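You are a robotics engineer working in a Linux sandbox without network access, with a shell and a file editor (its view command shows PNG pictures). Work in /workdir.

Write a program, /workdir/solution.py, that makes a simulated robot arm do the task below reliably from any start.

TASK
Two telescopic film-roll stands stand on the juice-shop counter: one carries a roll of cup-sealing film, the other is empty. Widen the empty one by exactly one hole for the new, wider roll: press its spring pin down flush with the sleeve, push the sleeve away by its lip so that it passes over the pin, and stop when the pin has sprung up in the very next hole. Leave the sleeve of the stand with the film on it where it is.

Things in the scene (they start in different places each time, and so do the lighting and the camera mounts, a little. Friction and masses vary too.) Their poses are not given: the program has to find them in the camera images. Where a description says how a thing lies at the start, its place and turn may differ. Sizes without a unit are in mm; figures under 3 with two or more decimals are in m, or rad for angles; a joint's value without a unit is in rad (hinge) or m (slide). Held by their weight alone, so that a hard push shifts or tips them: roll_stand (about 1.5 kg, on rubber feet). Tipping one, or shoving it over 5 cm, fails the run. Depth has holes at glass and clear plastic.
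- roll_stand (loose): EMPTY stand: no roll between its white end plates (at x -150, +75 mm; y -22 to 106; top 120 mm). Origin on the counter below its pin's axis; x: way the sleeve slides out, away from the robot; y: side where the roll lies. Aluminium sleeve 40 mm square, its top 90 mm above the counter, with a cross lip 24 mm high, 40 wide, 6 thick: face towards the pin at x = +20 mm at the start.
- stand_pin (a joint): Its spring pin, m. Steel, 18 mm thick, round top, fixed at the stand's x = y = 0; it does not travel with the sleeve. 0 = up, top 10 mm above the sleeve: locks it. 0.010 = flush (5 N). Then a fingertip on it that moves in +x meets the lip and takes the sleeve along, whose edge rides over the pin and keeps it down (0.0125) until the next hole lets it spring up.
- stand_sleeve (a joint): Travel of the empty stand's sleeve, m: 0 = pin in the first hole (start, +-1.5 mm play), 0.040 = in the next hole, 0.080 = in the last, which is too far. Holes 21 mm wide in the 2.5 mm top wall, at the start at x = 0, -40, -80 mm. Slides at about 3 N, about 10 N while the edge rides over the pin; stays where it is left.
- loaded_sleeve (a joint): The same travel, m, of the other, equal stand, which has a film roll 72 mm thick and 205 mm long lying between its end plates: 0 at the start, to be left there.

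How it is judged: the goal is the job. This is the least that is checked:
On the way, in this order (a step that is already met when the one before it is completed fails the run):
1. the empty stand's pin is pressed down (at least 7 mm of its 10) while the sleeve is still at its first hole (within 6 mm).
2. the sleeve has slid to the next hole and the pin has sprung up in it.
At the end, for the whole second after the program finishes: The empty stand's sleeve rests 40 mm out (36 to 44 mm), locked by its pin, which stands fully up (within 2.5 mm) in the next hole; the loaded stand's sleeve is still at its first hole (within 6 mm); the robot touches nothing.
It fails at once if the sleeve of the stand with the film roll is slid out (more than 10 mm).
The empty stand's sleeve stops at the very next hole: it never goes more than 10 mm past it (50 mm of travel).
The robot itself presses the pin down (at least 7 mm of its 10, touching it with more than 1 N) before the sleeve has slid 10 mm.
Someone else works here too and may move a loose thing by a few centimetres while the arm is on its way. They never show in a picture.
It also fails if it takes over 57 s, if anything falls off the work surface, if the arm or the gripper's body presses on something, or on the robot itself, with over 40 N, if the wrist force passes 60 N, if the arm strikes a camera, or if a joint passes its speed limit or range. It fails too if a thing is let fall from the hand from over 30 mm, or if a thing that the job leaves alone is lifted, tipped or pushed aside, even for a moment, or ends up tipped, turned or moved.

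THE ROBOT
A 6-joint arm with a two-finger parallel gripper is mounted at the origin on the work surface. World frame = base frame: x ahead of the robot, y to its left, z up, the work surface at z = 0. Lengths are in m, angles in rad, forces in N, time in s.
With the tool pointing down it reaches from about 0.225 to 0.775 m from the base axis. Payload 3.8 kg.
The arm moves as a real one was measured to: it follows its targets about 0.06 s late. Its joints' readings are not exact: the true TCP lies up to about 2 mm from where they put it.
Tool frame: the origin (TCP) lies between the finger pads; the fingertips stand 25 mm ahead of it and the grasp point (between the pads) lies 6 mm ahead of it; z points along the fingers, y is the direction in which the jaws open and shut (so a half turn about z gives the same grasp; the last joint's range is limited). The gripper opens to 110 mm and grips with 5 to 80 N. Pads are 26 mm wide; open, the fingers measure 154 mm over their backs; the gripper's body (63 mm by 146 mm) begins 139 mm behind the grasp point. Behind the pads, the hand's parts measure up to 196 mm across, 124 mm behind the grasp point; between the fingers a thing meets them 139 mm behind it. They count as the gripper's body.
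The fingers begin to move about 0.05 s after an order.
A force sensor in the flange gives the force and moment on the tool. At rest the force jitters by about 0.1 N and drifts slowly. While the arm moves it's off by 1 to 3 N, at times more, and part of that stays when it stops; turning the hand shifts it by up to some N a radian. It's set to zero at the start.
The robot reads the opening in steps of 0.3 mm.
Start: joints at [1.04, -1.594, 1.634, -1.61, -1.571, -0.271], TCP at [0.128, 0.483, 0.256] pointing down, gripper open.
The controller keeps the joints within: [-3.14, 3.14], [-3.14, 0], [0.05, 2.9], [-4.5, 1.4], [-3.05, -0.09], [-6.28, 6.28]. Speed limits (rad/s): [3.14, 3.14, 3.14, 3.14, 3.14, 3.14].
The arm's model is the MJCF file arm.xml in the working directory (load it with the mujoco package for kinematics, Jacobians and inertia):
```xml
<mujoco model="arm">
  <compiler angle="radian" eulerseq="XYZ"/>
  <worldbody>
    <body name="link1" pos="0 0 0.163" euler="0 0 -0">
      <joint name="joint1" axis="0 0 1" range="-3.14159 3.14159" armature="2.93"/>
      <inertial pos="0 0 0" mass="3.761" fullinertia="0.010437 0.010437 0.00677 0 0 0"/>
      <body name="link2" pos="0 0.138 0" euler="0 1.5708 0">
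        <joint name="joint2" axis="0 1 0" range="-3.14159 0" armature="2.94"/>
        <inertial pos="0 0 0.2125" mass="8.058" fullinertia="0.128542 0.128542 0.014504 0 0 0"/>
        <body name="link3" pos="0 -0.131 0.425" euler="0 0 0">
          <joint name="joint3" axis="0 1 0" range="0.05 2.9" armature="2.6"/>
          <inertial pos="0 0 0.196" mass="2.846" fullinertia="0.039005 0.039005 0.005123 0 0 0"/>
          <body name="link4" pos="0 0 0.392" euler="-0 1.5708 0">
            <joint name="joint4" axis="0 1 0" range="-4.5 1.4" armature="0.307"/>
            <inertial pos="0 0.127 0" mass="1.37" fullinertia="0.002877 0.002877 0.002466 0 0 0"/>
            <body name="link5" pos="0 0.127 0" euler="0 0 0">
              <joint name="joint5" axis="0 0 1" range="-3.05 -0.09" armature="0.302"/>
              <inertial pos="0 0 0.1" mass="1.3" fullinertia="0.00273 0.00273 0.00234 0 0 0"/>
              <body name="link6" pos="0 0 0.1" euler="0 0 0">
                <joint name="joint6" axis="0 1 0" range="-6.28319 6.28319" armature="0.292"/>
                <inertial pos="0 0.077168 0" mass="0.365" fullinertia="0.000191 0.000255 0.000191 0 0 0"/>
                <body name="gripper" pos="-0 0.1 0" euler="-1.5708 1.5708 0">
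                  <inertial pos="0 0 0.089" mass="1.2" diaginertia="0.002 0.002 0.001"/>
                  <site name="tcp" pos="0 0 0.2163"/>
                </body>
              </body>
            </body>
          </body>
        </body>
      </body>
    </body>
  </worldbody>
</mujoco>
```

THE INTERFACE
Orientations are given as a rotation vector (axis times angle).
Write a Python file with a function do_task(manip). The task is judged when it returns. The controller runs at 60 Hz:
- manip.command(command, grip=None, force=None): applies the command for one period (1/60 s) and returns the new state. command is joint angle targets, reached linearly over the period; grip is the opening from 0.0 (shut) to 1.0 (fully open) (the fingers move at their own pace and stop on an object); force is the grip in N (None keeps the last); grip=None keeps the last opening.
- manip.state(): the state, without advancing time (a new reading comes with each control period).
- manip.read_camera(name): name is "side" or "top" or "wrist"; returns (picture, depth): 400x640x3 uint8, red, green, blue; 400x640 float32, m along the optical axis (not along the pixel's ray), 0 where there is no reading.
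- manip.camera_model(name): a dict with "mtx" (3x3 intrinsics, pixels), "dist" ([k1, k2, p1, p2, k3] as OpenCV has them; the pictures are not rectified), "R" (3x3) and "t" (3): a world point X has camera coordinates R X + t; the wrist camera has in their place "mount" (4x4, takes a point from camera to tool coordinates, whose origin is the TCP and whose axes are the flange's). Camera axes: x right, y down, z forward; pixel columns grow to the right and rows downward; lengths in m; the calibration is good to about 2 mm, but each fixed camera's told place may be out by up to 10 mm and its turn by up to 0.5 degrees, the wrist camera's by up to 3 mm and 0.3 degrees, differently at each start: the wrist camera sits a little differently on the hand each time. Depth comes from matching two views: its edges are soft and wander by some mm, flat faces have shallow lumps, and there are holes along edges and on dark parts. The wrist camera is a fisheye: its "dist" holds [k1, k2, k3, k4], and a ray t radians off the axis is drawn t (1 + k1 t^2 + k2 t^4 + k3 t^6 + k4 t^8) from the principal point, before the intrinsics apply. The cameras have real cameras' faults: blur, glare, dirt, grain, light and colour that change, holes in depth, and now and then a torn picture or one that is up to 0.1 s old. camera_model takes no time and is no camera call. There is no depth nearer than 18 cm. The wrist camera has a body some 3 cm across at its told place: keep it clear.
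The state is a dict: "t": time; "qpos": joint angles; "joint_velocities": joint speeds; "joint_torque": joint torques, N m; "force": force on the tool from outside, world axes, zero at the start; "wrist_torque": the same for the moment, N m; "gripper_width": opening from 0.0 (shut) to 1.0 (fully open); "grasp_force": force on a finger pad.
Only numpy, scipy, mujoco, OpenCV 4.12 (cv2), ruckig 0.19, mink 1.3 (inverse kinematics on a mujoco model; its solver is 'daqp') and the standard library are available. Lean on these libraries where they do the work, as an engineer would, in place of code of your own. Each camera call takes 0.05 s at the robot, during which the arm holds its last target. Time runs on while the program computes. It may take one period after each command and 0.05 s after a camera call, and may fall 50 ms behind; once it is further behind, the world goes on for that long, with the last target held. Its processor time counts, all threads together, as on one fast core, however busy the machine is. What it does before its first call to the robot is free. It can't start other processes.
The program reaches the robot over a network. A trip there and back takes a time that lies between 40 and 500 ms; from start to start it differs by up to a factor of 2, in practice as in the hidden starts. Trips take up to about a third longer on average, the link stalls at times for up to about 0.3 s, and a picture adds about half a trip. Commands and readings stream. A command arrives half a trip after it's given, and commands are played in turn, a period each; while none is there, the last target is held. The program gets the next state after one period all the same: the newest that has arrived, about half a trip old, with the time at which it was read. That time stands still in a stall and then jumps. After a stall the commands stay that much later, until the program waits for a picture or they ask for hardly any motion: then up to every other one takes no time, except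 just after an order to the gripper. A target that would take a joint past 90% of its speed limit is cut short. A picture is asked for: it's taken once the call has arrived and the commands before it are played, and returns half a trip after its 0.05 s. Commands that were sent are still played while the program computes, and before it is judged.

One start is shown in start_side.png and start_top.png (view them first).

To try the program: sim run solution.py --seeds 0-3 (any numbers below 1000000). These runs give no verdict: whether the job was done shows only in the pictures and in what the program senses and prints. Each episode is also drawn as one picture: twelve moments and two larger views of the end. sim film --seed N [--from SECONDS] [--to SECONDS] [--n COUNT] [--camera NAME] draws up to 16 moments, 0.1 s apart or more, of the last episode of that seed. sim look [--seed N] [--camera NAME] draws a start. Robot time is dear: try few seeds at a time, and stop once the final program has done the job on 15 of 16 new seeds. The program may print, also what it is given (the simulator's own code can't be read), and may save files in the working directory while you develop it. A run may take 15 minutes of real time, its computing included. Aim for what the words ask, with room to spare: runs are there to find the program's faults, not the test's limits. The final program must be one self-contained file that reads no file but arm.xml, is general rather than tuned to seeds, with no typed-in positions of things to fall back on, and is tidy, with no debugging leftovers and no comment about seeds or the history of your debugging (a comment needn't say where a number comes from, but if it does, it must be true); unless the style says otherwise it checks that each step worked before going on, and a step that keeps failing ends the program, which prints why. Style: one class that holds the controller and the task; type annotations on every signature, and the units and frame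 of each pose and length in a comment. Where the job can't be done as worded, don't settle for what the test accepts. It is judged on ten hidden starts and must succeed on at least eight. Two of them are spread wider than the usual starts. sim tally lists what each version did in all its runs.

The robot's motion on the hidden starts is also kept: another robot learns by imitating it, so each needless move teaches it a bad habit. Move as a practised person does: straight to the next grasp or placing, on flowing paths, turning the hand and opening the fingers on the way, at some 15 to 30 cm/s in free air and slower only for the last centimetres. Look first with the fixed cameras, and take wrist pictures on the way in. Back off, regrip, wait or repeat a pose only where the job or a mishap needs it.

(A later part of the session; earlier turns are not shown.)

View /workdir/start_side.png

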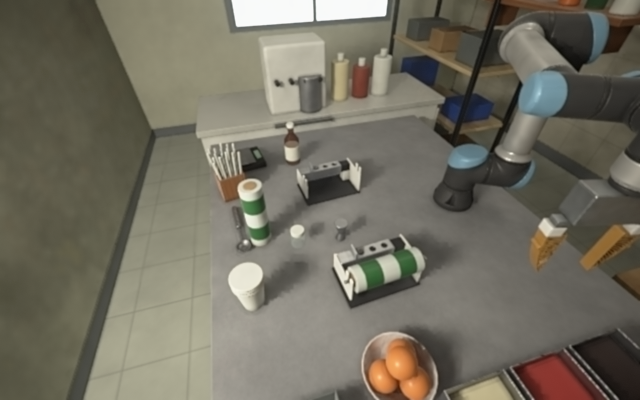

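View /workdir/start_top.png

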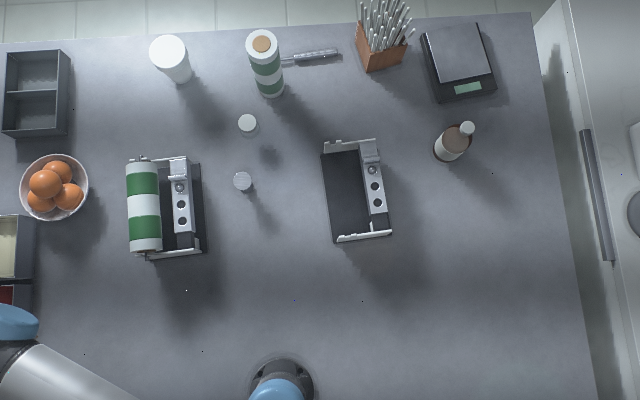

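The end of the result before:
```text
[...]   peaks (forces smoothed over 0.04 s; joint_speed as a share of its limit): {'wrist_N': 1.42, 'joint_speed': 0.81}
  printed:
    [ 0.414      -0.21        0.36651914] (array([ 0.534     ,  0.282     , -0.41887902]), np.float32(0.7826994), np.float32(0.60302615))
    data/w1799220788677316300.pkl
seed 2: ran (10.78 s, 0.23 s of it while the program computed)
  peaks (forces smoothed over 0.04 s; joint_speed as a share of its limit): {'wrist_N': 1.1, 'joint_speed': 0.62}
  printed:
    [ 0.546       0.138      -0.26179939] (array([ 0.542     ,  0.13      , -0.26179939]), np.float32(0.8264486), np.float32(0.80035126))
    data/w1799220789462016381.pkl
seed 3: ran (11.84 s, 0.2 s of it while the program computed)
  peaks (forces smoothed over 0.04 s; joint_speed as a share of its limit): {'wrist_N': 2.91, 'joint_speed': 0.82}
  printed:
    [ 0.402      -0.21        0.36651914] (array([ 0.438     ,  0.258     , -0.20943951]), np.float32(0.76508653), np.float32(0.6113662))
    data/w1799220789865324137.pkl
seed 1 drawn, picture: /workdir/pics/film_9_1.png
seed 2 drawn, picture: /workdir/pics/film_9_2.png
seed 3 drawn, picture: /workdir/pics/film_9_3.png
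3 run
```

```bash
cd /workdir; python -c "
import pickle,glob,cv2,numpy as np
o=[]
for f in sorted(glob.glob('data/w*.pkl')):
    D=pickle.load(open(f,'rb'))
    o.append(np.hstack([cv2.resize(s['im'][90:290,250:390,::-1],None,fx=3,fy=3,interpolation=cv2.INTER_CUBIC) for s in D['S']]))
cv2.imwrite('m.png',np.vstack(o))"
```

View /workdir/m.png

View /workdir/pics/film_9_2.png

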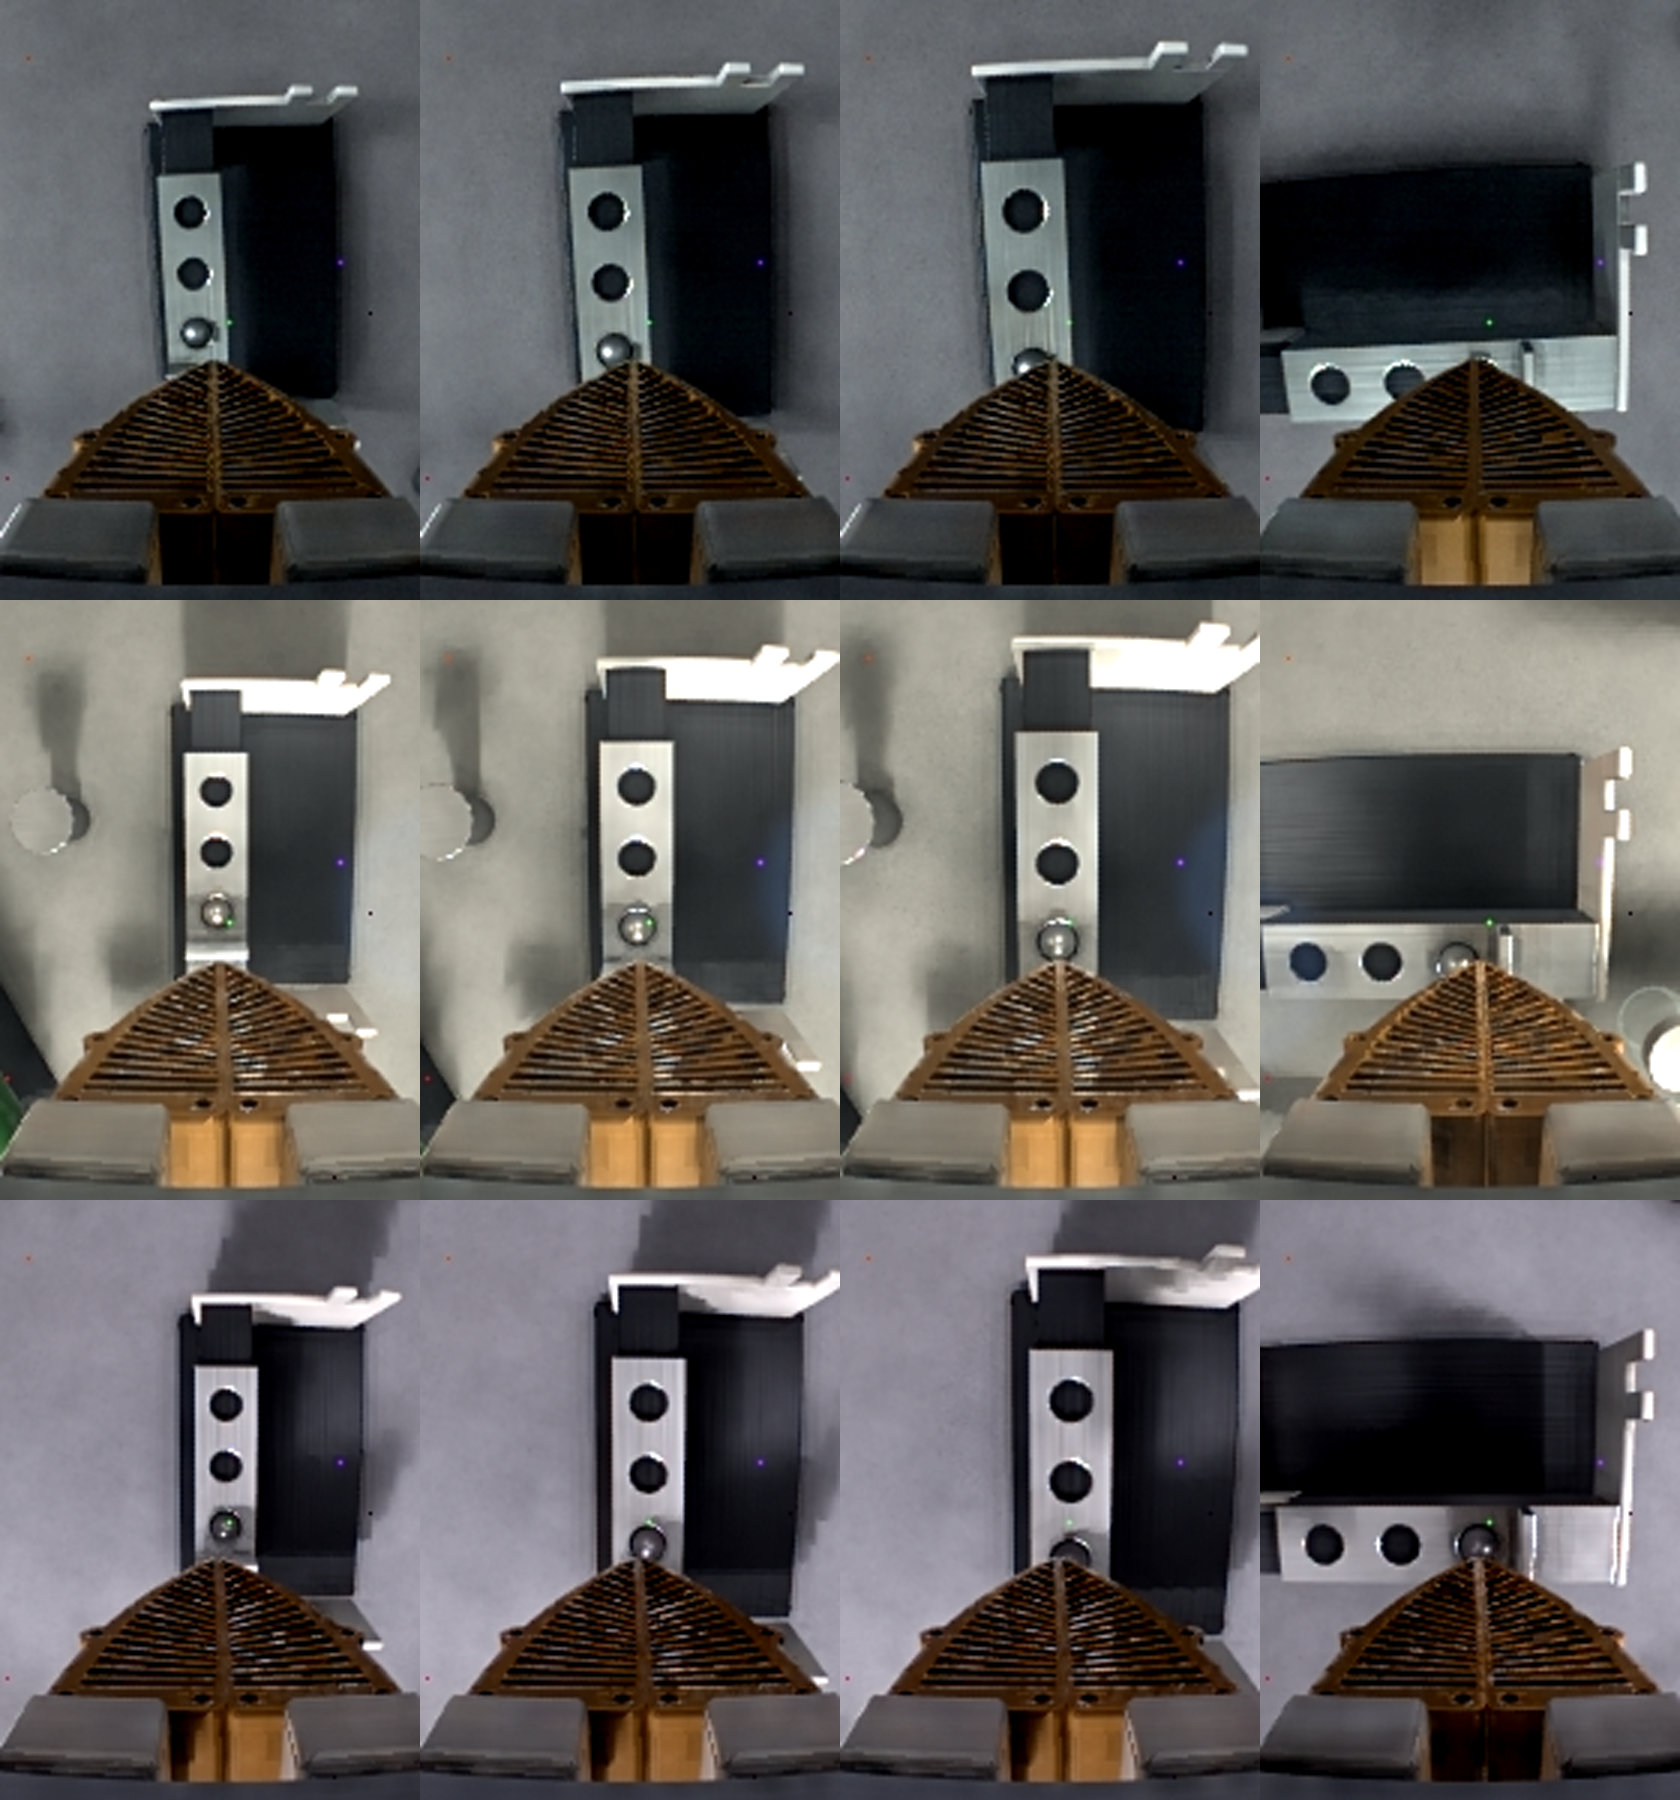

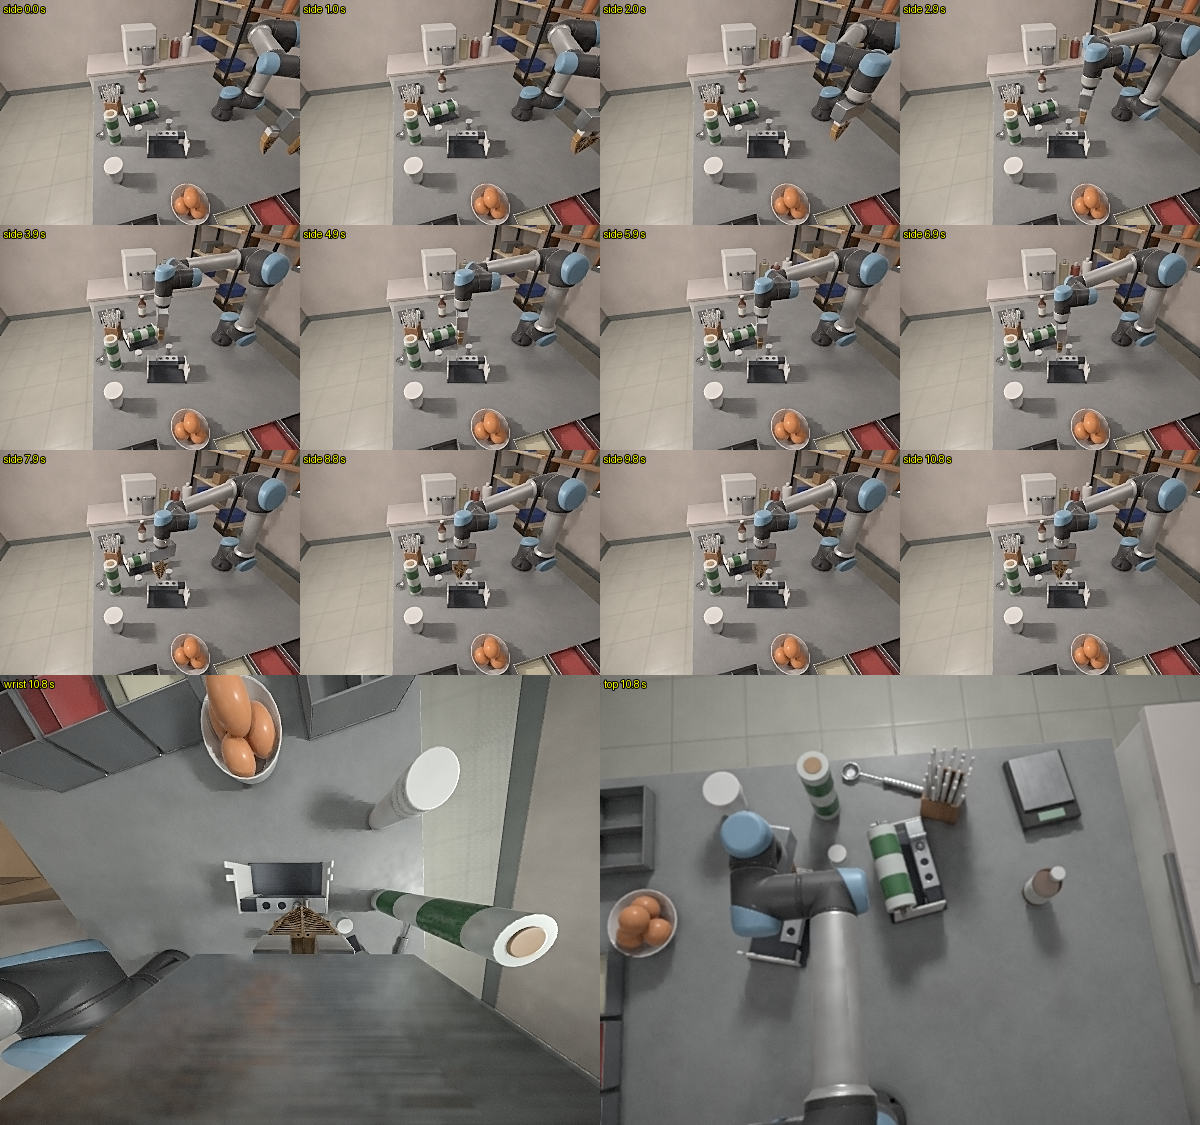

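```bash
cd /workdir; sim film --seed 2 --from 6.6 --to 7.0 --n 1 --camera side; python -c "
import pickle,glob,cv2,numpy as np
o=[]
for f in sorted(glob.glob('data/g*.pkl'))[:3]:
    D=pickle.load(open(f,'rb'))
    o.append(np.hstack([cv2.resize(np.clip((D['wrist'][0][190:300,180:460,::-1]/255.)**.6*255,0,255).astype(np.uint8),None,fx=4,fy=4,interpolation=cv2.INTER_CUBIC),cv2.resize(D['side'][0][180:290,490:640,::-1],None,fx=4,fy=4,interpolation=cv2.INTER_CUBIC)]))
cv2.imwrite('m.png',np.vstack(o))"
```

View /workdir/m.png

```text
picture: /workdir/pics/part_0_2.png
```

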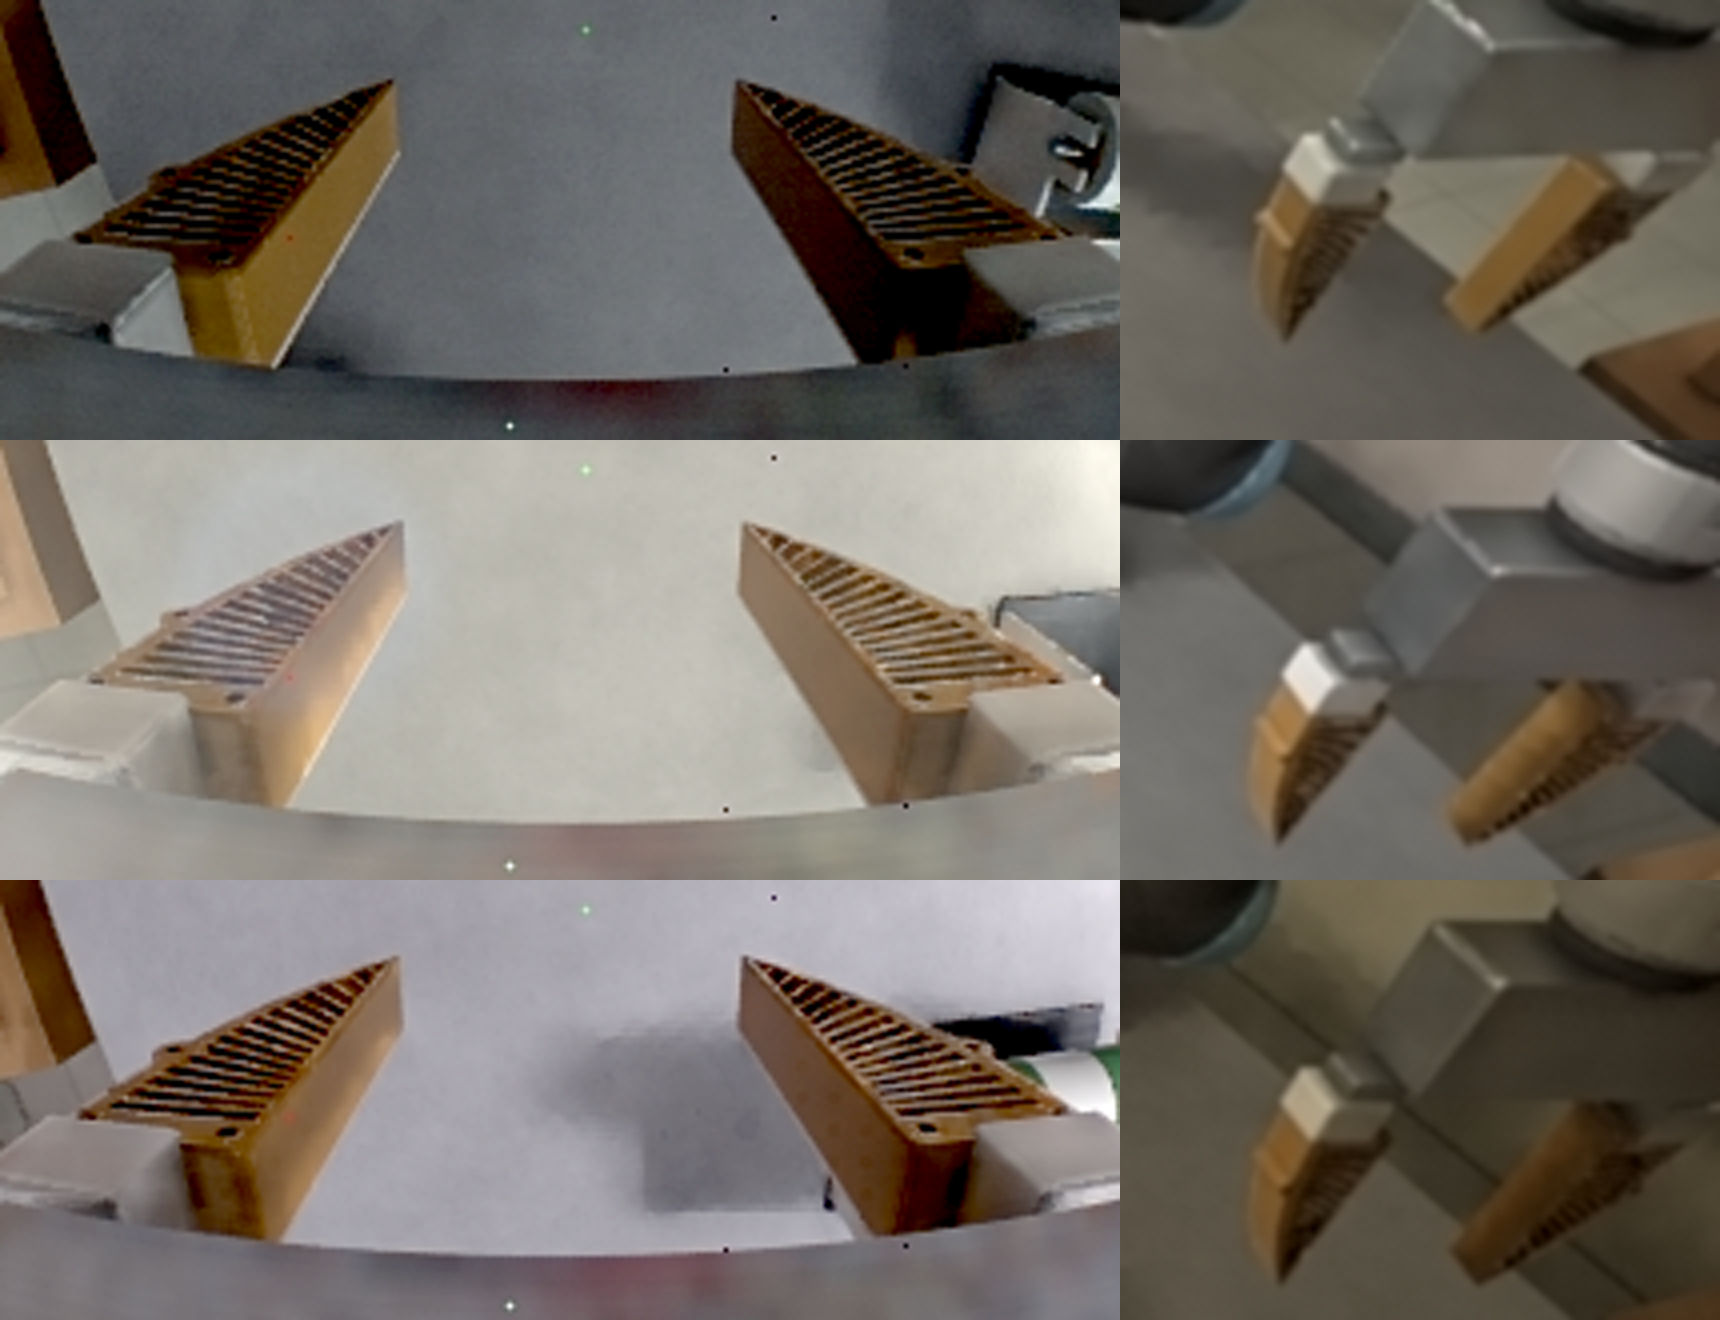

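```bash
cd /workdir; cat > v3.py <<'E'
import pickle,glob,numpy as np,cv2,time
def project(s,W):
    m=s['m']; M=m['mount']; P=((W-s['p'])@s['R']-M[:3,3])@M[:3,:3]
    r=np.hypot(P[...,0],P[...,1])+1e-9; t=np.arctan2(r,P[...,2]); k=m['dist']; t2=t*t
    f=t*(1+t2*(k[0]+t2*(k[1]+t2*(k[2]+t2*k[3]))))/r; K=m['mtx']
    return (K[0,0]*f*P[...,0]+K[0,2]).astype(np.float32),(K[1,1]*f*P[...,1]+K[1,2]).astype(np.float32),P[...,2]
def rect(s,p,xs,ys,z=.09):
    x,y=np.meshgrid(xs,ys); c,n=np.cos(p[2]),np.sin(p[2])
    u,v,d=project(s,np.stack([p[0]+c*x-n*y,p[1]+n*x+c*y,0*x+z],-1))
    return cv2.remap(s['im'],u,v,cv2.INTER_LINEAR),cv2.remap(s['z'],u,v,cv2.INTER_NEAREST),d
def stpl():
    x,y=np.meshgrid((np.arange(100*4)-1.5)/4-115,(np.arange(57*4)-1.5)/4-28)
    t=(x>-105)&(abs(y)<20)&(np.hypot(x+40,y)>10.5)&(np.hypot(x+80,y)>10.5)
    return cv2.GaussianBlur(cv2.resize(t.astype(np.float32),(100,57),interpolation=cv2.INTER_AREA),(0,0),1)
TP=stpl()
def fine(s,p,zz=.09):
    xs=np.arange(-115-60,-15+60)*1e-3; ys=np.arange(-28-60,29+60)*1e-3; best=(-1,)
    G=lambda q,xs,ys:cv2.cvtColor(rect(s,q,xs,ys,zz)[0],cv2.COLOR_RGB2GRAY).astype(np.float32)
    for a in np.radians(np.arange(-20,21,4)):
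        q=p+[0,0,a]; r=cv2.matchTemplate(G(q,xs,ys),TP,cv2.TM_CCOEFF_NORMED); _,v,_,l=cv2.minMaxLoc(r)
        if v>best[0]: best=(v,q,np.array(l)-60)
    v,q,l=best
    sh=lambda q,d,a=0:q+np.r_[np.cos(q[2])*d[0]-np.sin(q[2])*d[1],np.sin(q[2])*d[0]+np.cos(q[2])*d[1],a]
    q=sh(q,l*1e-3)
    g=G(q,np.arange(-125,-5)*1e-3,np.arange(-38,39)*1e-3)
    cc,Wp=cv2.findTransformECC(TP,g,np.array([[1,0,10],[0,1,10]],np.float32),cv2.MOTION_EUCLIDEAN,(3,30,1e-4),None,1)
    o=Wp@[115,28,1]-[125,38]
    return sh(q,o*1e-3,np.arctan2(Wp[1,0],Wp[0,0])),cc
if __name__=='__main__':
  o=[]
  for f in sorted(glob.glob('data/w*.pkl')):
    D=pickle.load(open(f,'rb')); row=[]
    for s in D['S'][:3]:
        t=time.time(); q,cc=fine(s,D['p']); t=time.time()-t
        im,z,d=rect(s,q,np.arange(-100,-15)*1e-3,np.arange(-15,16)*1e-3)
        ok=(z>0)&(TP[13:44,15:]>.99)
        tip=project(s,s['p']+s['R']@[-.013,0,.025])
        print((q*[1e3,1e3,57.3]).round(1),round(cc,3),round(t,3),'dz',np.median((d-z)[ok]).round(4),tip[:2])
        im=rect(s,q,np.arange(-170,50,.4)*1e-3,np.arange(-50,50,.4)*1e-3)[0][...,::-1].copy()
        for x in(0,-40,-80): cv2.circle(im,(int((x+170)/.4),125),26,(0,0,255))
        cv2.rectangle(im,(162,75),(475,175),(0,0,255)); row.append(im)
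    o.append(np.hstack(row))
  cv2.imwrite('m.png',np.vstack(o))
E
python v3.py
```

View /workdir/m.png

```text
[ 424.6 -219.2   23.9] 0.94 0.171 dz -0.0004 (np.float32(322.15225), np.float32(207.6554))
[ 424.4 -219.1   24. ] 0.911 0.101 dz -0.0004 (np.float32(322.15225), np.float32(207.6554))
[ 424.2 -219.    24. ] 0.892 0.115 dz -0.0003 (np.float32(322.15225), np.float32(207.6554))
[539.2 140.7 -14.7] 0.973 0.115 dz 0.0001 (np.float32(322.15018), np.float32(207.65579))
[539.  140.5 -14.8] 0.973 0.111 dz 0.0001 (np.float32(322.15018), np.float32(207.65579))
[539.1 140.4 -14.9] 0.966 0.11 dz -0.0 (np.float32(322.15018), np.float32(207.65579))
[ 401.4 -203.2   20.9] 0.988 0.099 dz 0.0015 (np.float32(322.15173), np.float32(207.6555))
[ 401.3 -203.1   21. ] 0.984 0.093 dz 0.0017 (np.float32(322.15173), np.float32(207.6555))
[ 401.  -202.8   21.2] 0.981 0.109 dz 0.0016 (np.float32(322.15173), np.float32(207.6555))
```

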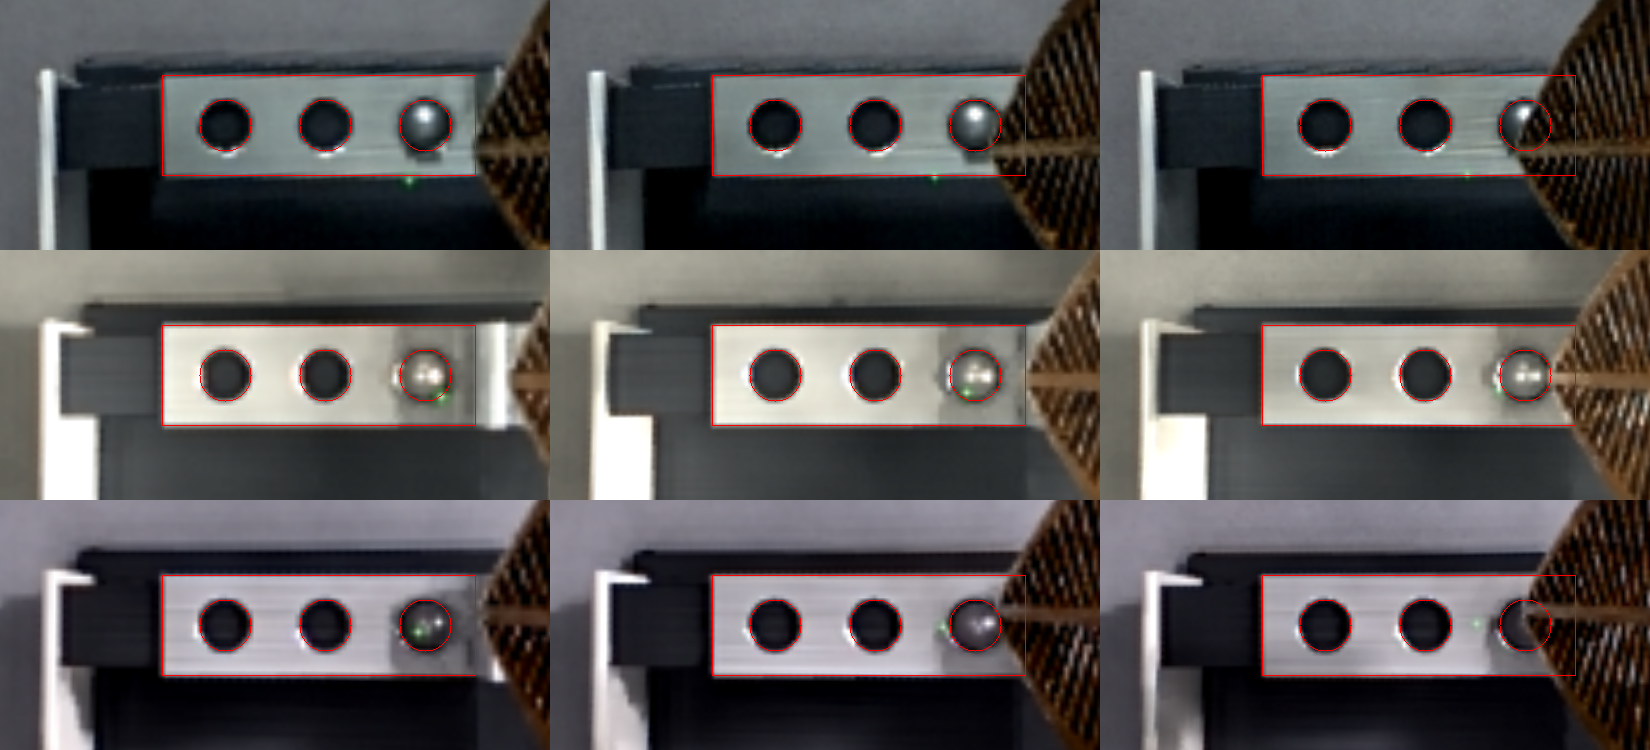

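```bash
cd /workdir; cat > e2.py <<'E'
def do_task(manip):
    d={'top':manip.read_camera('top'),'top_m':manip.camera_model('top')}
    p=find(d)[0]; a=Arm(manip); S=[]
    a.move([p[0],p[1],.17,p[2]],4); a.hold(.2); S.append(a.snap())
    q,cc=fine(S[0],p); print(p,q,cc)
    e=np.array([np.cos(q[2]),np.sin(q[2]),0,0]); dn=np.array([0,0,-1,0.])
    a.move(np.r_[q[:2],.108,q[2]]-.002*e,1); a.hold(.4); f0=a.st['force'].copy(); i0=len(a.log)
    while a.x[2]>.086 and (a.st['force']-f0)[2]<8: a.step(a.x+dn*.004/60)
    a.hold(.6); x0=a.x.copy()
    while (a.x-x0)@e<.052 and -(a.st['force']-f0)@e[:3]<18: a.step(a.x+e*.008/60)
    a.hold(.5); S.append(a.snap())
    a.move(a.x-.003*e-dn*.005,.4); a.move(a.x-dn*.06,.8); a.hold(.2); S.append(a.snap())
    n=f'data/c{time.time_ns()}.pkl'; print(n)
    pickle.dump(dict(d=d,p=p,q=q,S=S,log=np.array(a.log),i0=i0,f0=f0),open(n,'wb'))
E
(for f in v2.py v3.py; do sed '/^if __name__/,$d' $f; done; cat lib.py e2.py) > exp.py; sim run exp.py --seeds 1-2
cat > pl.py <<'E'
import pickle,glob,numpy as np,sys
for f in sorted(glob.glob('data/c*.pkl'))[-2:]:
    D=pickle.load(open(f,'rb')); L=D['log'][D['i0']:]; q=D['q']; R=np.array([[np.cos(q[2]),np.sin(q[2]),0],[-np.sin(q[2]),np.cos(q[2]),0],[0,0,1]])
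    o=np.r_[q[:2],0]; print(f)
    for l in L[::8]: print('%.2f'%l[0],' '.join('%6.2f'%v for v in np.r_[(R@(l[1:4]-o))[[0,2]]*1e3,R@(l[5:8]-o)*1e3,R@(l[8:11]-D['f0'])]))
E
python pl.py
```

```text
seed 1: ran (22.41 s, 0.12 s of it while the program computed)
  peaks (forces smoothed over 0.04 s; joint_speed as a share of its limit): {'wrist_N': 19.88, 'joint_speed': 0.71}
  printed:
    [ 0.414      -0.21        0.36651914] [ 0.42436255 -0.21904969  0.41855844] 0.9103430600062214
    data/c1799220937796745878.pkl
seed 2: ran (22.56 s, 0.12 s of it while the program computed)
  peaks (forces smoothed over 0.04 s; joint_speed as a share of its limit): {'wrist_N': 23.87, 'joint_speed': 0.4}
  printed:
    [ 0.546       0.138      -0.26179939] [ 0.53898979  0.14051112 -0.25782091] 0.9728704509815994
    data/c1799220938430796405.pkl
seed 1 drawn, picture: /workdir/pics/film_11_1.png
seed 2 drawn, picture: /workdir/pics/film_11_2.png
2 run
data/c1799220937796745878.pkl
6.22  -2.00 107.93  -2.00   0.00 108.00   0.00   0.00   0.00
6.37  -2.00 107.40  -2.00   0.00 108.00  -0.41  -0.17  -0.14
6.50  -2.00 106.87  -2.00  -0.01 107.74  -0.13  -0.23  -0.05
6.64  -2.00 106.33  -2.00   0.00 107.16   0.00  -0.17   0.02
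6.75  -2.00 105.80  -2.00  -0.00 106.73   0.21  -0.11   0.03
6.87  -2.00 105.27  -2.00   0.00 106.26   0.29  -0.10  -0.09
7.03  -2.00 104.73  -2.00  -0.00 105.59   0.52  -0.34  -0.07
7.17  -2.00 104.20  -2.00   0.00 105.03   0.22  -0.25  -0.04
7.29  -2.00 103.67  -2.00  -0.00 104.56   0.04  -0.56   0.09
7.41  -2.00 103.13  -2.00   0.00 104.09  -0.10  -0.55   0.25
7.56  -2.00 102.60  -2.00  -0.00 103.50  -0.13  -0.41   0.08
7.68  -2.00 102.07  -2.00  -0.00 103.09  -0.06  -0.59   0.27
7.83  -2.00 101.53  -2.00   0.00 102.49  -0.01  -0.34   0.22
7.96  -2.00 101.00  -2.00   0.00 101.99   0.08  -0.62  -0.02
8.07  -2.00 100.47  -2.00  -0.00 101.53   0.14  -0.40   0.35
8.24  -2.00  99.93  -2.00  -0.00 100.86   0.05  -0.32   0.27
8.36  -2.00  99.40  -2.00  -0.00 100.39   0.11  -0.71   0.17
8.50  -2.00  98.87  -2.00   0.00  99.83   0.35  -0.47   0.30
8.63  -2.00  98.33  -2.00  -0.01  99.31  -0.13  -0.15   0.72
8.77  -2.00  97.80  -1.98  -0.05  98.82   0.09  -0.42   1.38
8.90  -2.00  97.27  -1.96  -0.09  98.35  -0.12  -0.04   2.51
9.03  -2.00  96.73  -1.96  -0.11  97.84  -0.02  -0.35   2.19
9.17  -2.00  96.20  -1.95  -0.12  97.32  -0.39  -0.31   2.41
9.30  -2.00  95.67  -1.95  -0.12  96.80   0.04   0.03   2.69
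9.42  -2.00  95.13  -1.95  -0.13  96.34  -0.11   0.10   2.67
9.57  -2.00  94.60  -1.94  -0.13  95.75  -0.03  -0.20   2.90
9.70  -2.00  94.07  -1.94  -0.15  95.22   0.01   0.03   3.10
9.83  -2.00  93.53  -1.94  -0.14  94.69  -0.09   0.04   3.20
9.95  -2.00  93.00  -1.94  -0.16  94.24  -0.43   0.13   3.04
10.10  -2.00  92.47  -1.94  -0.16  93.64  -0.26   0.11   3.07
10.23  -2.00  91.93  -1.93  -0.17  93.12  -0.18  -0.18   3.52
10.37  -2.00  91.40  -1.93  -0.18  92.60  -0.18  -0.11   3.41
10.47  -2.00  90.87  -1.92  -0.17  92.17  -0.01  -0.06   3.54
10.62  -2.00  90.33  -1.93  -0.18  91.57   0.10  -0.11   3.56
10.76  -2.00  89.80  -1.93  -0.20  91.06  -0.21   0.06   3.69
10.90  -2.00  89.27  -1.92  -0.20  90.50   0.24  -0.10   4.17
11.03  -2.00  88.73  -1.92  -0.20  90.00   0.31   0.07   4.07
11.17  -2.00  88.20  -1.91  -0.23  89.47   0.20  -0.21   4.72
11.29  -2.00  87.67  -1.89  -0.27  89.03  -0.00   0.06   6.09
11.43  -2.00  87.13  -1.87  -0.34  88.60  -0.07   0.71   7.74
11.57  -2.00  87.07  -1.83  -0.41  88.17  -0.63   1.12   9.68
11.70  -2.00  87.07  -1.81  -0.46  87.81  -1.00   1.47  11.81
11.83  -2.00  87.07  -1.80  -0.47  87.81  -0.95   1.68  11.71
11.96  -2.00  87.07  -1.80  -0.47  87.82  -1.01   1.69  11.84
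12.09  -1.60  87.07  -1.80  -0.47  87.82  -0.84   1.54  11.81
12.23  -0.53  87.07  -1.79  -0.46  87.81  -1.17   1.70  11.71
12.37   0.53  87.07  -1.15  -0.49  87.78  -1.20   0.58   9.63
12.47   1.60  87.07  -0.58  -0.54  87.74  -3.81   0.65  10.99
12.62   2.67  87.07   0.34  -0.65  87.76  -5.41   0.57  11.66
12.76   3.73  87.07   1.36  -0.71  87.78  -6.06   0.60  11.70
12.89   4.80  87.07   2.41  -0.73  87.78  -5.96  -0.00  11.15
13.03   5.87  87.07   3.53  -0.74  87.79  -6.10  -0.17  11.27
13.15   6.93  87.07   4.41  -0.78  87.79  -6.91  -0.43  11.00
13.30   8.00  87.07   5.57  -0.80  87.78  -6.70  -0.26  11.06
13.43   9.07  87.07   6.65  -0.80  87.79  -6.83  -0.38  11.41
13.57  10.13  87.07   7.72  -0.82  87.82  -6.77  -0.47  11.81
13.68  11.20  87.07   8.65  -0.81  87.81  -6.76  -0.43  11.17
13.80  12.27  87.07   9.65  -0.79  87.80  -5.84  -0.45  10.61
13.97  13.33  87.07  11.13  -0.78  87.81  -5.11  -0.28   9.95
14.10  14.40  87.07  12.29  -0.77  87.82  -4.39  -0.22  10.17
14.23  15.47  87.07  13.40  -0.76  87.82  -3.78  -0.62  10.16
14.36  16.53  87.07  14.41  -0.77  87.83  -4.23  -0.55  10.12
14.50  17.60  87.07  15.55  -0.77  87.83  -4.10  -0.28   9.56
14.63  18.67  87.07  16.61  -0.77  87.83  -3.85  -0.90   9.78
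14.75  19.73  87.07  17.55  -0.77  87.83  -3.83  -0.98   9.85
14.90  20.80  87.07  18.75  -0.78  87.84  -3.89  -0.49   9.87
15.03  21.87  87.07  19.82  -0.77  87.83  -4.07  -0.98  10.07
15.17  22.93  87.07  20.88  -0.78  87.84  -4.30  -0.96  10.02
15.30  24.00  87.07  21.95  -0.78  87.84  -4.25  -0.67   9.56
15.43  25.07  87.07  23.02  -0.79  87.84  -3.96  -1.12  10.26
15.53  26.13  87.07  23.82  -0.79  87.84  -3.99  -0.97   9.72
15.70  27.20  87.07  25.10  -0.79  87.85  -4.01  -1.28   9.58
15.82  28.27  87.07  25.89  -0.79  87.84  -4.06  -0.66   9.54
15.96  29.33  87.07  26.95  -0.80  87.85  -4.45  -0.79   9.95
16.10  30.40  87.07  28.09  -0.80  87.85  -4.30  -1.18  10.07
16.23  31.47  87.07  29.16  -0.80  87.85  -4.21  -1.00   9.96
16.37  32.53  87.07  30.26  -0.80  87.85  -3.84  -1.21   9.83
16.50  33.60  87.07  31.39  -0.79  87.86  -3.22  -1.25   9.57
16.63  34.67  87.07  32.54  -0.79  87.87  -2.29  -1.10   9.31
16.77  35.73  87.07  33.69  -0.78  87.88  -1.80  -1.34   9.23
16.89  36.80  87.07  34.80  -0.76  87.89  -0.30  -1.23   8.72
17.03  37.87  87.07  36.19  -0.67  87.87   2.08  -1.46   7.71
17.17  38.93  87.07  37.24  -0.59  87.80   0.64  -0.99   7.50
17.30  40.00  87.07  38.02  -0.62  87.77  -1.82  -0.46   8.26
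17.43  41.07  87.07  38.89  -0.65  87.77  -2.86  -0.48   8.97
17.52  42.13  87.07  39.55  -0.65  87.77  -2.63  -0.74   8.78
17.70  43.20  87.07  41.01  -0.65  87.78  -2.59  -0.32   8.58
17.82  44.27  87.07  41.97  -0.67  87.78  -3.40  -0.22   9.12
17.97  45.33  87.07  42.88  -0.70  87.77  -5.40  -0.13  10.28
18.09  46.40  87.07  43.76  -0.74  87.80  -6.53  -0.38  11.23
18.23  47.47  87.07  44.85  -0.79  87.85  -7.20  -0.23  12.25
18.37  48.53  87.07  45.89  -0.83  87.90  -7.49  -0.30  13.19
18.49  49.60  87.07  46.59  -0.87  87.88 -11.65   0.49  14.42
18.64  50.00  87.07  47.58  -0.88  87.88 -12.00   0.43  14.77
18.77  50.00  87.07  48.57  -0.88  87.88 -11.92   0.78  14.69
18.90  50.00  87.07  49.05  -0.88  87.88 -12.06   0.37  14.74
19.01  50.00  87.07  49.05  -0.88  87.88 -12.13   0.32  14.63
19.44  49.54  87.83  49.04  -0.87  87.88 -11.94   0.58  14.30
19.58  47.83  90.69  48.99  -0.89  87.93 -11.33  -0.20  12.96
19.72  47.00  92.06  48.47  -0.59  89.13  -4.27  -1.81   2.49
19.85  47.00  93.54  47.39  -0.06  91.44  -0.18  -0.68  -0.55
19.98  47.00 102.87  47.00  -0.03  92.16  -0.10  -0.69  -0.94
20.12  47.00 119.73  46.90   0.16  95.56   0.03   0.02  -1.60
20.22  47.00 137.57  46.90   0.18 103.83  -0.13   0.28  -1.33
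20.38  47.00 149.14  46.99   0.02 124.50   0.21  -0.68  -0.55
20.52  47.00 152.06  47.05  -0.09 141.33   0.14  -0.12   0.39
20.65  47.00 152.07  47.10  -0.18 150.67  -0.06  -0.62   0.03
data/c1799220938430796405.pkl
6.31  -2.00 107.93  -2.00   0.00 108.00   0.02   0.03  -0.26
6.44  -2.00 107.40  -2.00   0.00 108.00   0.17  -0.02  -0.03
6.58  -2.00 106.87  -1.99   0.01 107.80   0.40  -0.26  -0.38
6.70  -2.00 106.33  -2.00   0.00 107.30   0.40  -0.12  -0.16
6.84  -2.00 105.80  -2.00  -0.00 106.72   0.36   0.04  -0.08
6.94  -2.00 105.27  -2.00  -0.00 106.33   0.27   0.10  -0.07
7.11  -2.00 104.73  -2.00  -0.00 105.66   0.25  -0.17   0.07
7.24  -2.00 104.20  -2.00  -0.00 105.13   0.07  -0.34   0.10
7.34  -2.00 103.67  -2.00  -0.00 104.73  -0.47  -0.20  -0.19
7.52  -2.00 103.13  -2.00   0.01 104.03  -0.04  -0.08  -0.21
7.61  -2.00 102.60  -2.00   0.00 103.66   0.16   0.01   0.26
7.75  -2.00 102.07  -2.00  -0.00 103.10  -0.18  -0.23  -0.41
7.89  -2.00 101.53  -2.00   0.00 102.53   0.08  -0.47  -0.36
8.03  -2.00 101.00  -2.00  -0.00 102.02   0.18  -0.32   0.00
8.18  -2.00 100.47  -2.00  -0.00 101.43   0.07  -0.45  -0.11
8.31  -2.00  99.93  -2.00  -0.01 100.89  -0.03  -0.07  -0.31
8.44  -2.00  99.40  -2.00   0.00 100.36   0.44  -0.44  -0.10
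8.57  -2.00  98.87  -2.00   0.00  99.86   0.33  -0.37  -0.08
8.71  -2.00  98.33  -1.98   0.01  99.33   0.19  -0.46   0.33
8.83  -2.00  97.80  -1.93   0.02  98.90   0.20  -0.71   1.66
8.97  -2.00  97.27  -1.89   0.03  98.43   0.10  -0.45   1.77
9.11  -2.00  96.73  -1.88   0.03  97.88  -0.14  -0.32   2.08
9.23  -2.00  96.20  -1.89   0.03  97.38  -0.02  -0.58   2.20
9.36  -2.00  95.67  -1.87   0.04  96.90   0.13  -0.54   2.40
9.50  -2.00  95.13  -1.87   0.04  96.34  -0.01  -0.47   2.39
9.62  -2.00  94.60  -1.87   0.04  95.88  -0.31  -0.59   2.65
9.78  -2.00  94.07  -1.85   0.04  95.27  -0.14  -0.57   2.78
9.90  -2.00  93.53  -1.84   0.04  95.03  -0.38  -0.48   2.98
10.03  -2.00  93.00  -1.85   0.04  94.51  -0.48  -0.48   3.38
10.18  -2.00  92.47  -1.84   0.04  93.95  -0.29  -0.30   3.00
10.30  -2.00  91.93  -1.83   0.05  93.46  -0.11  -0.65   2.94
10.44  -2.00  91.40  -1.83   0.04  92.90  -0.03  -0.54   3.26
10.57  -2.00  90.87  -1.83   0.04  92.38  -0.17  -0.59   3.23
10.70  -2.00  90.33  -1.82   0.05  91.89  -0.04  -0.18   3.45
10.84  -2.00  89.80  -1.81   0.05  91.34  -0.32  -0.77   3.54
10.96  -2.00  89.27  -1.81   0.05  90.87  -0.07  -0.81   3.62
11.11  -2.00  88.73  -1.80   0.06  90.28  -0.35  -0.60   4.12
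11.22  -2.00  88.20  -1.79   0.05  89.83  -0.11  -0.71   4.27
11.37  -2.00  87.67  -1.75   0.07  89.34  -0.53  -0.85   5.73
11.50  -2.00  87.13  -1.69   0.09  88.92  -1.19  -1.21   7.32
11.62  -2.00  86.73  -1.56   0.11  88.54  -0.52  -0.62   8.11
11.76  -2.00  86.73  -1.48   0.13  88.15  -1.10  -0.85  10.31
11.90  -2.00  86.73  -1.40   0.15  87.76  -1.65  -1.26  12.53
12.04  -2.00  86.73  -1.37   0.16  87.75  -1.75  -1.48  12.54
12.18  -2.00  86.73  -1.38   0.16  87.74  -1.67  -1.04  12.60
12.30  -1.20  86.73  -1.38   0.16  87.75  -1.75  -1.10  12.64
12.44  -0.13  86.73  -1.23   0.12  87.73  -2.51  -1.36  12.63
12.57   0.93  86.73  -0.59   0.16  87.63  -4.98  -1.58  13.42
12.71   2.00  86.73   0.42   0.19  87.60  -5.99  -1.64  14.03
12.84   3.07  86.73   1.47   0.21  87.60  -5.97  -1.08  13.84
12.97   4.13  86.73   2.54   0.23  87.61  -6.42  -1.24  13.76
13.11   5.20  86.73   3.42   0.24  87.60  -5.98  -1.20  13.65
13.22   6.27  86.73   4.29   0.24  87.58  -6.71  -1.05  13.17
13.38   7.33  86.73   5.44   0.25  87.53  -6.45  -0.90  12.56
13.47   8.40  86.73   6.22   0.25  87.51  -6.55  -0.99  12.33
13.62   9.47  86.73   7.45   0.23  87.48  -5.86  -0.90  11.68
13.78  10.53  86.73   8.74   0.21  87.48  -4.58  -0.42  10.79
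13.91  11.60  86.73   9.88   0.20  87.49  -4.06  -0.63  10.21
14.04  12.67  86.73  10.99   0.20  87.49  -3.86  -0.42   9.88
14.18  13.73  86.73  12.07   0.20  87.50  -3.61  -0.43  10.15
14.31  14.80  86.73  13.14   0.20  87.51  -3.53  -0.23   9.87
14.43  15.87  86.73  14.07   0.20  87.50  -3.59  -0.43  10.08
14.57  16.93  86.73  15.21   0.21  87.51  -3.74  -0.28  10.14
14.70  18.00  86.73  16.27   0.20  87.51  -3.63  -0.39  10.16
14.84  19.07  86.73  17.40   0.21  87.51  -3.87  -0.59   9.86
14.98  20.13  86.73  18.54   0.21  87.51  -4.07  -0.45  10.17
15.10  21.20  86.73  19.47   0.21  87.51  -4.50  -0.08  10.20
15.24  22.27  86.73  20.61   0.22  87.52  -4.15  -0.38  10.18
15.38  23.33  86.73  21.67   0.22  87.52  -4.09  -0.07  10.10
15.52  24.40  86.73  22.80   0.22  87.52  -4.03  -0.37  10.64
15.64  25.47  86.73  23.80   0.22  87.52  -4.07  -0.28  10.50
15.78  26.53  86.73  24.87   0.22  87.52  -3.89  -0.19  10.03
15.91  27.60  86.73  25.94   0.22  87.53  -4.04   0.10  10.32
16.04  28.67  86.73  27.01   0.23  87.53  -4.06  -0.34  10.41
16.18  29.73  86.73  28.12   0.23  87.55  -3.54  -0.16  10.07
16.29  30.80  86.73  29.09   0.23  87.55  -2.70  -0.21   9.63
16.43  31.87  86.73  30.31   0.22  87.58  -1.96  -0.15   9.17
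16.57  32.93  86.73  31.53   0.22  87.60  -1.15  -0.02   9.06
16.71  34.00  86.73  32.73   0.21  87.63   0.34  -0.05   8.03
16.79  35.07  86.73  33.57   0.19  87.68   2.06  -0.17   7.11
16.98  36.13  86.73  35.18   0.13  87.71   4.10  -0.05   6.00
17.08  37.20  86.73  35.33   0.14  87.68   3.12   0.30   6.30
17.19  38.27  86.73  35.94   0.15  87.64   1.02  -0.18   7.22
17.35  39.33  86.73  36.84   0.19  87.56  -2.24   0.06   8.95
17.50  40.40  86.73  37.91   0.21  87.55  -2.49  -0.37   8.89
17.63  41.47  86.73  38.97   0.21  87.55  -2.71  -0.54   9.15
17.77  42.53  86.73  40.10   0.21  87.55  -2.77  -0.47   9.20
17.91  43.60  86.73  40.95   0.23  87.50  -5.58  -0.62  10.98
18.04  44.67  86.73  41.94   0.26  87.56  -6.49  -1.00  12.12
18.18  45.73  86.73  42.91   0.28  87.59  -7.13  -0.75  13.50
18.30  46.80  86.73  43.91   0.32  87.66  -8.17  -0.28  14.77
18.43  47.87  86.73  44.96   0.35  87.73  -8.63  -0.35  15.77
18.57  48.93  86.73  46.00   0.38  87.78 -10.07  -0.33  16.21
18.70  50.00  86.73  46.58   0.38  87.71 -15.51  -1.71  19.49
18.83  50.00  86.73  47.70   0.51  87.74 -13.13  -0.05  18.09
18.97  50.00  86.73  48.75   0.56  87.74 -13.32   0.67  17.79
18.97  50.00  86.73  48.75   0.56  87.74 -13.32   0.67  17.79
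19.52  49.98  86.76  49.49   0.59  87.74 -13.13   0.54  17.73
19.66  48.96  88.47  49.49   0.59  87.74 -13.10   0.47  17.62
19.79  47.31  91.22  49.37   0.59  87.87 -10.91   0.78  14.75
19.93  47.00  91.77  48.47   0.37  89.55  -1.32   1.01   1.31
20.06  47.00  95.60  47.21   0.04  91.54  -0.08  -0.16  -0.67
20.19  47.00 108.25  46.93  -0.01  92.30   0.15  -0.15  -1.65
20.30  47.00 126.40  46.80  -0.06  96.75   0.07  -0.45  -1.69
20.46  47.00 142.60  46.88  -0.03 113.69  -0.27   0.17  -0.67
20.59  47.00 150.77  46.99  -0.00 130.98   0.14  -0.09  -0.64
20.73  47.00 151.73  47.17   0.05 145.64   0.31   0.06  -0.18
20.86  47.00 151.73  47.17   0.05 151.57   0.04  -0.61  -0.47
```

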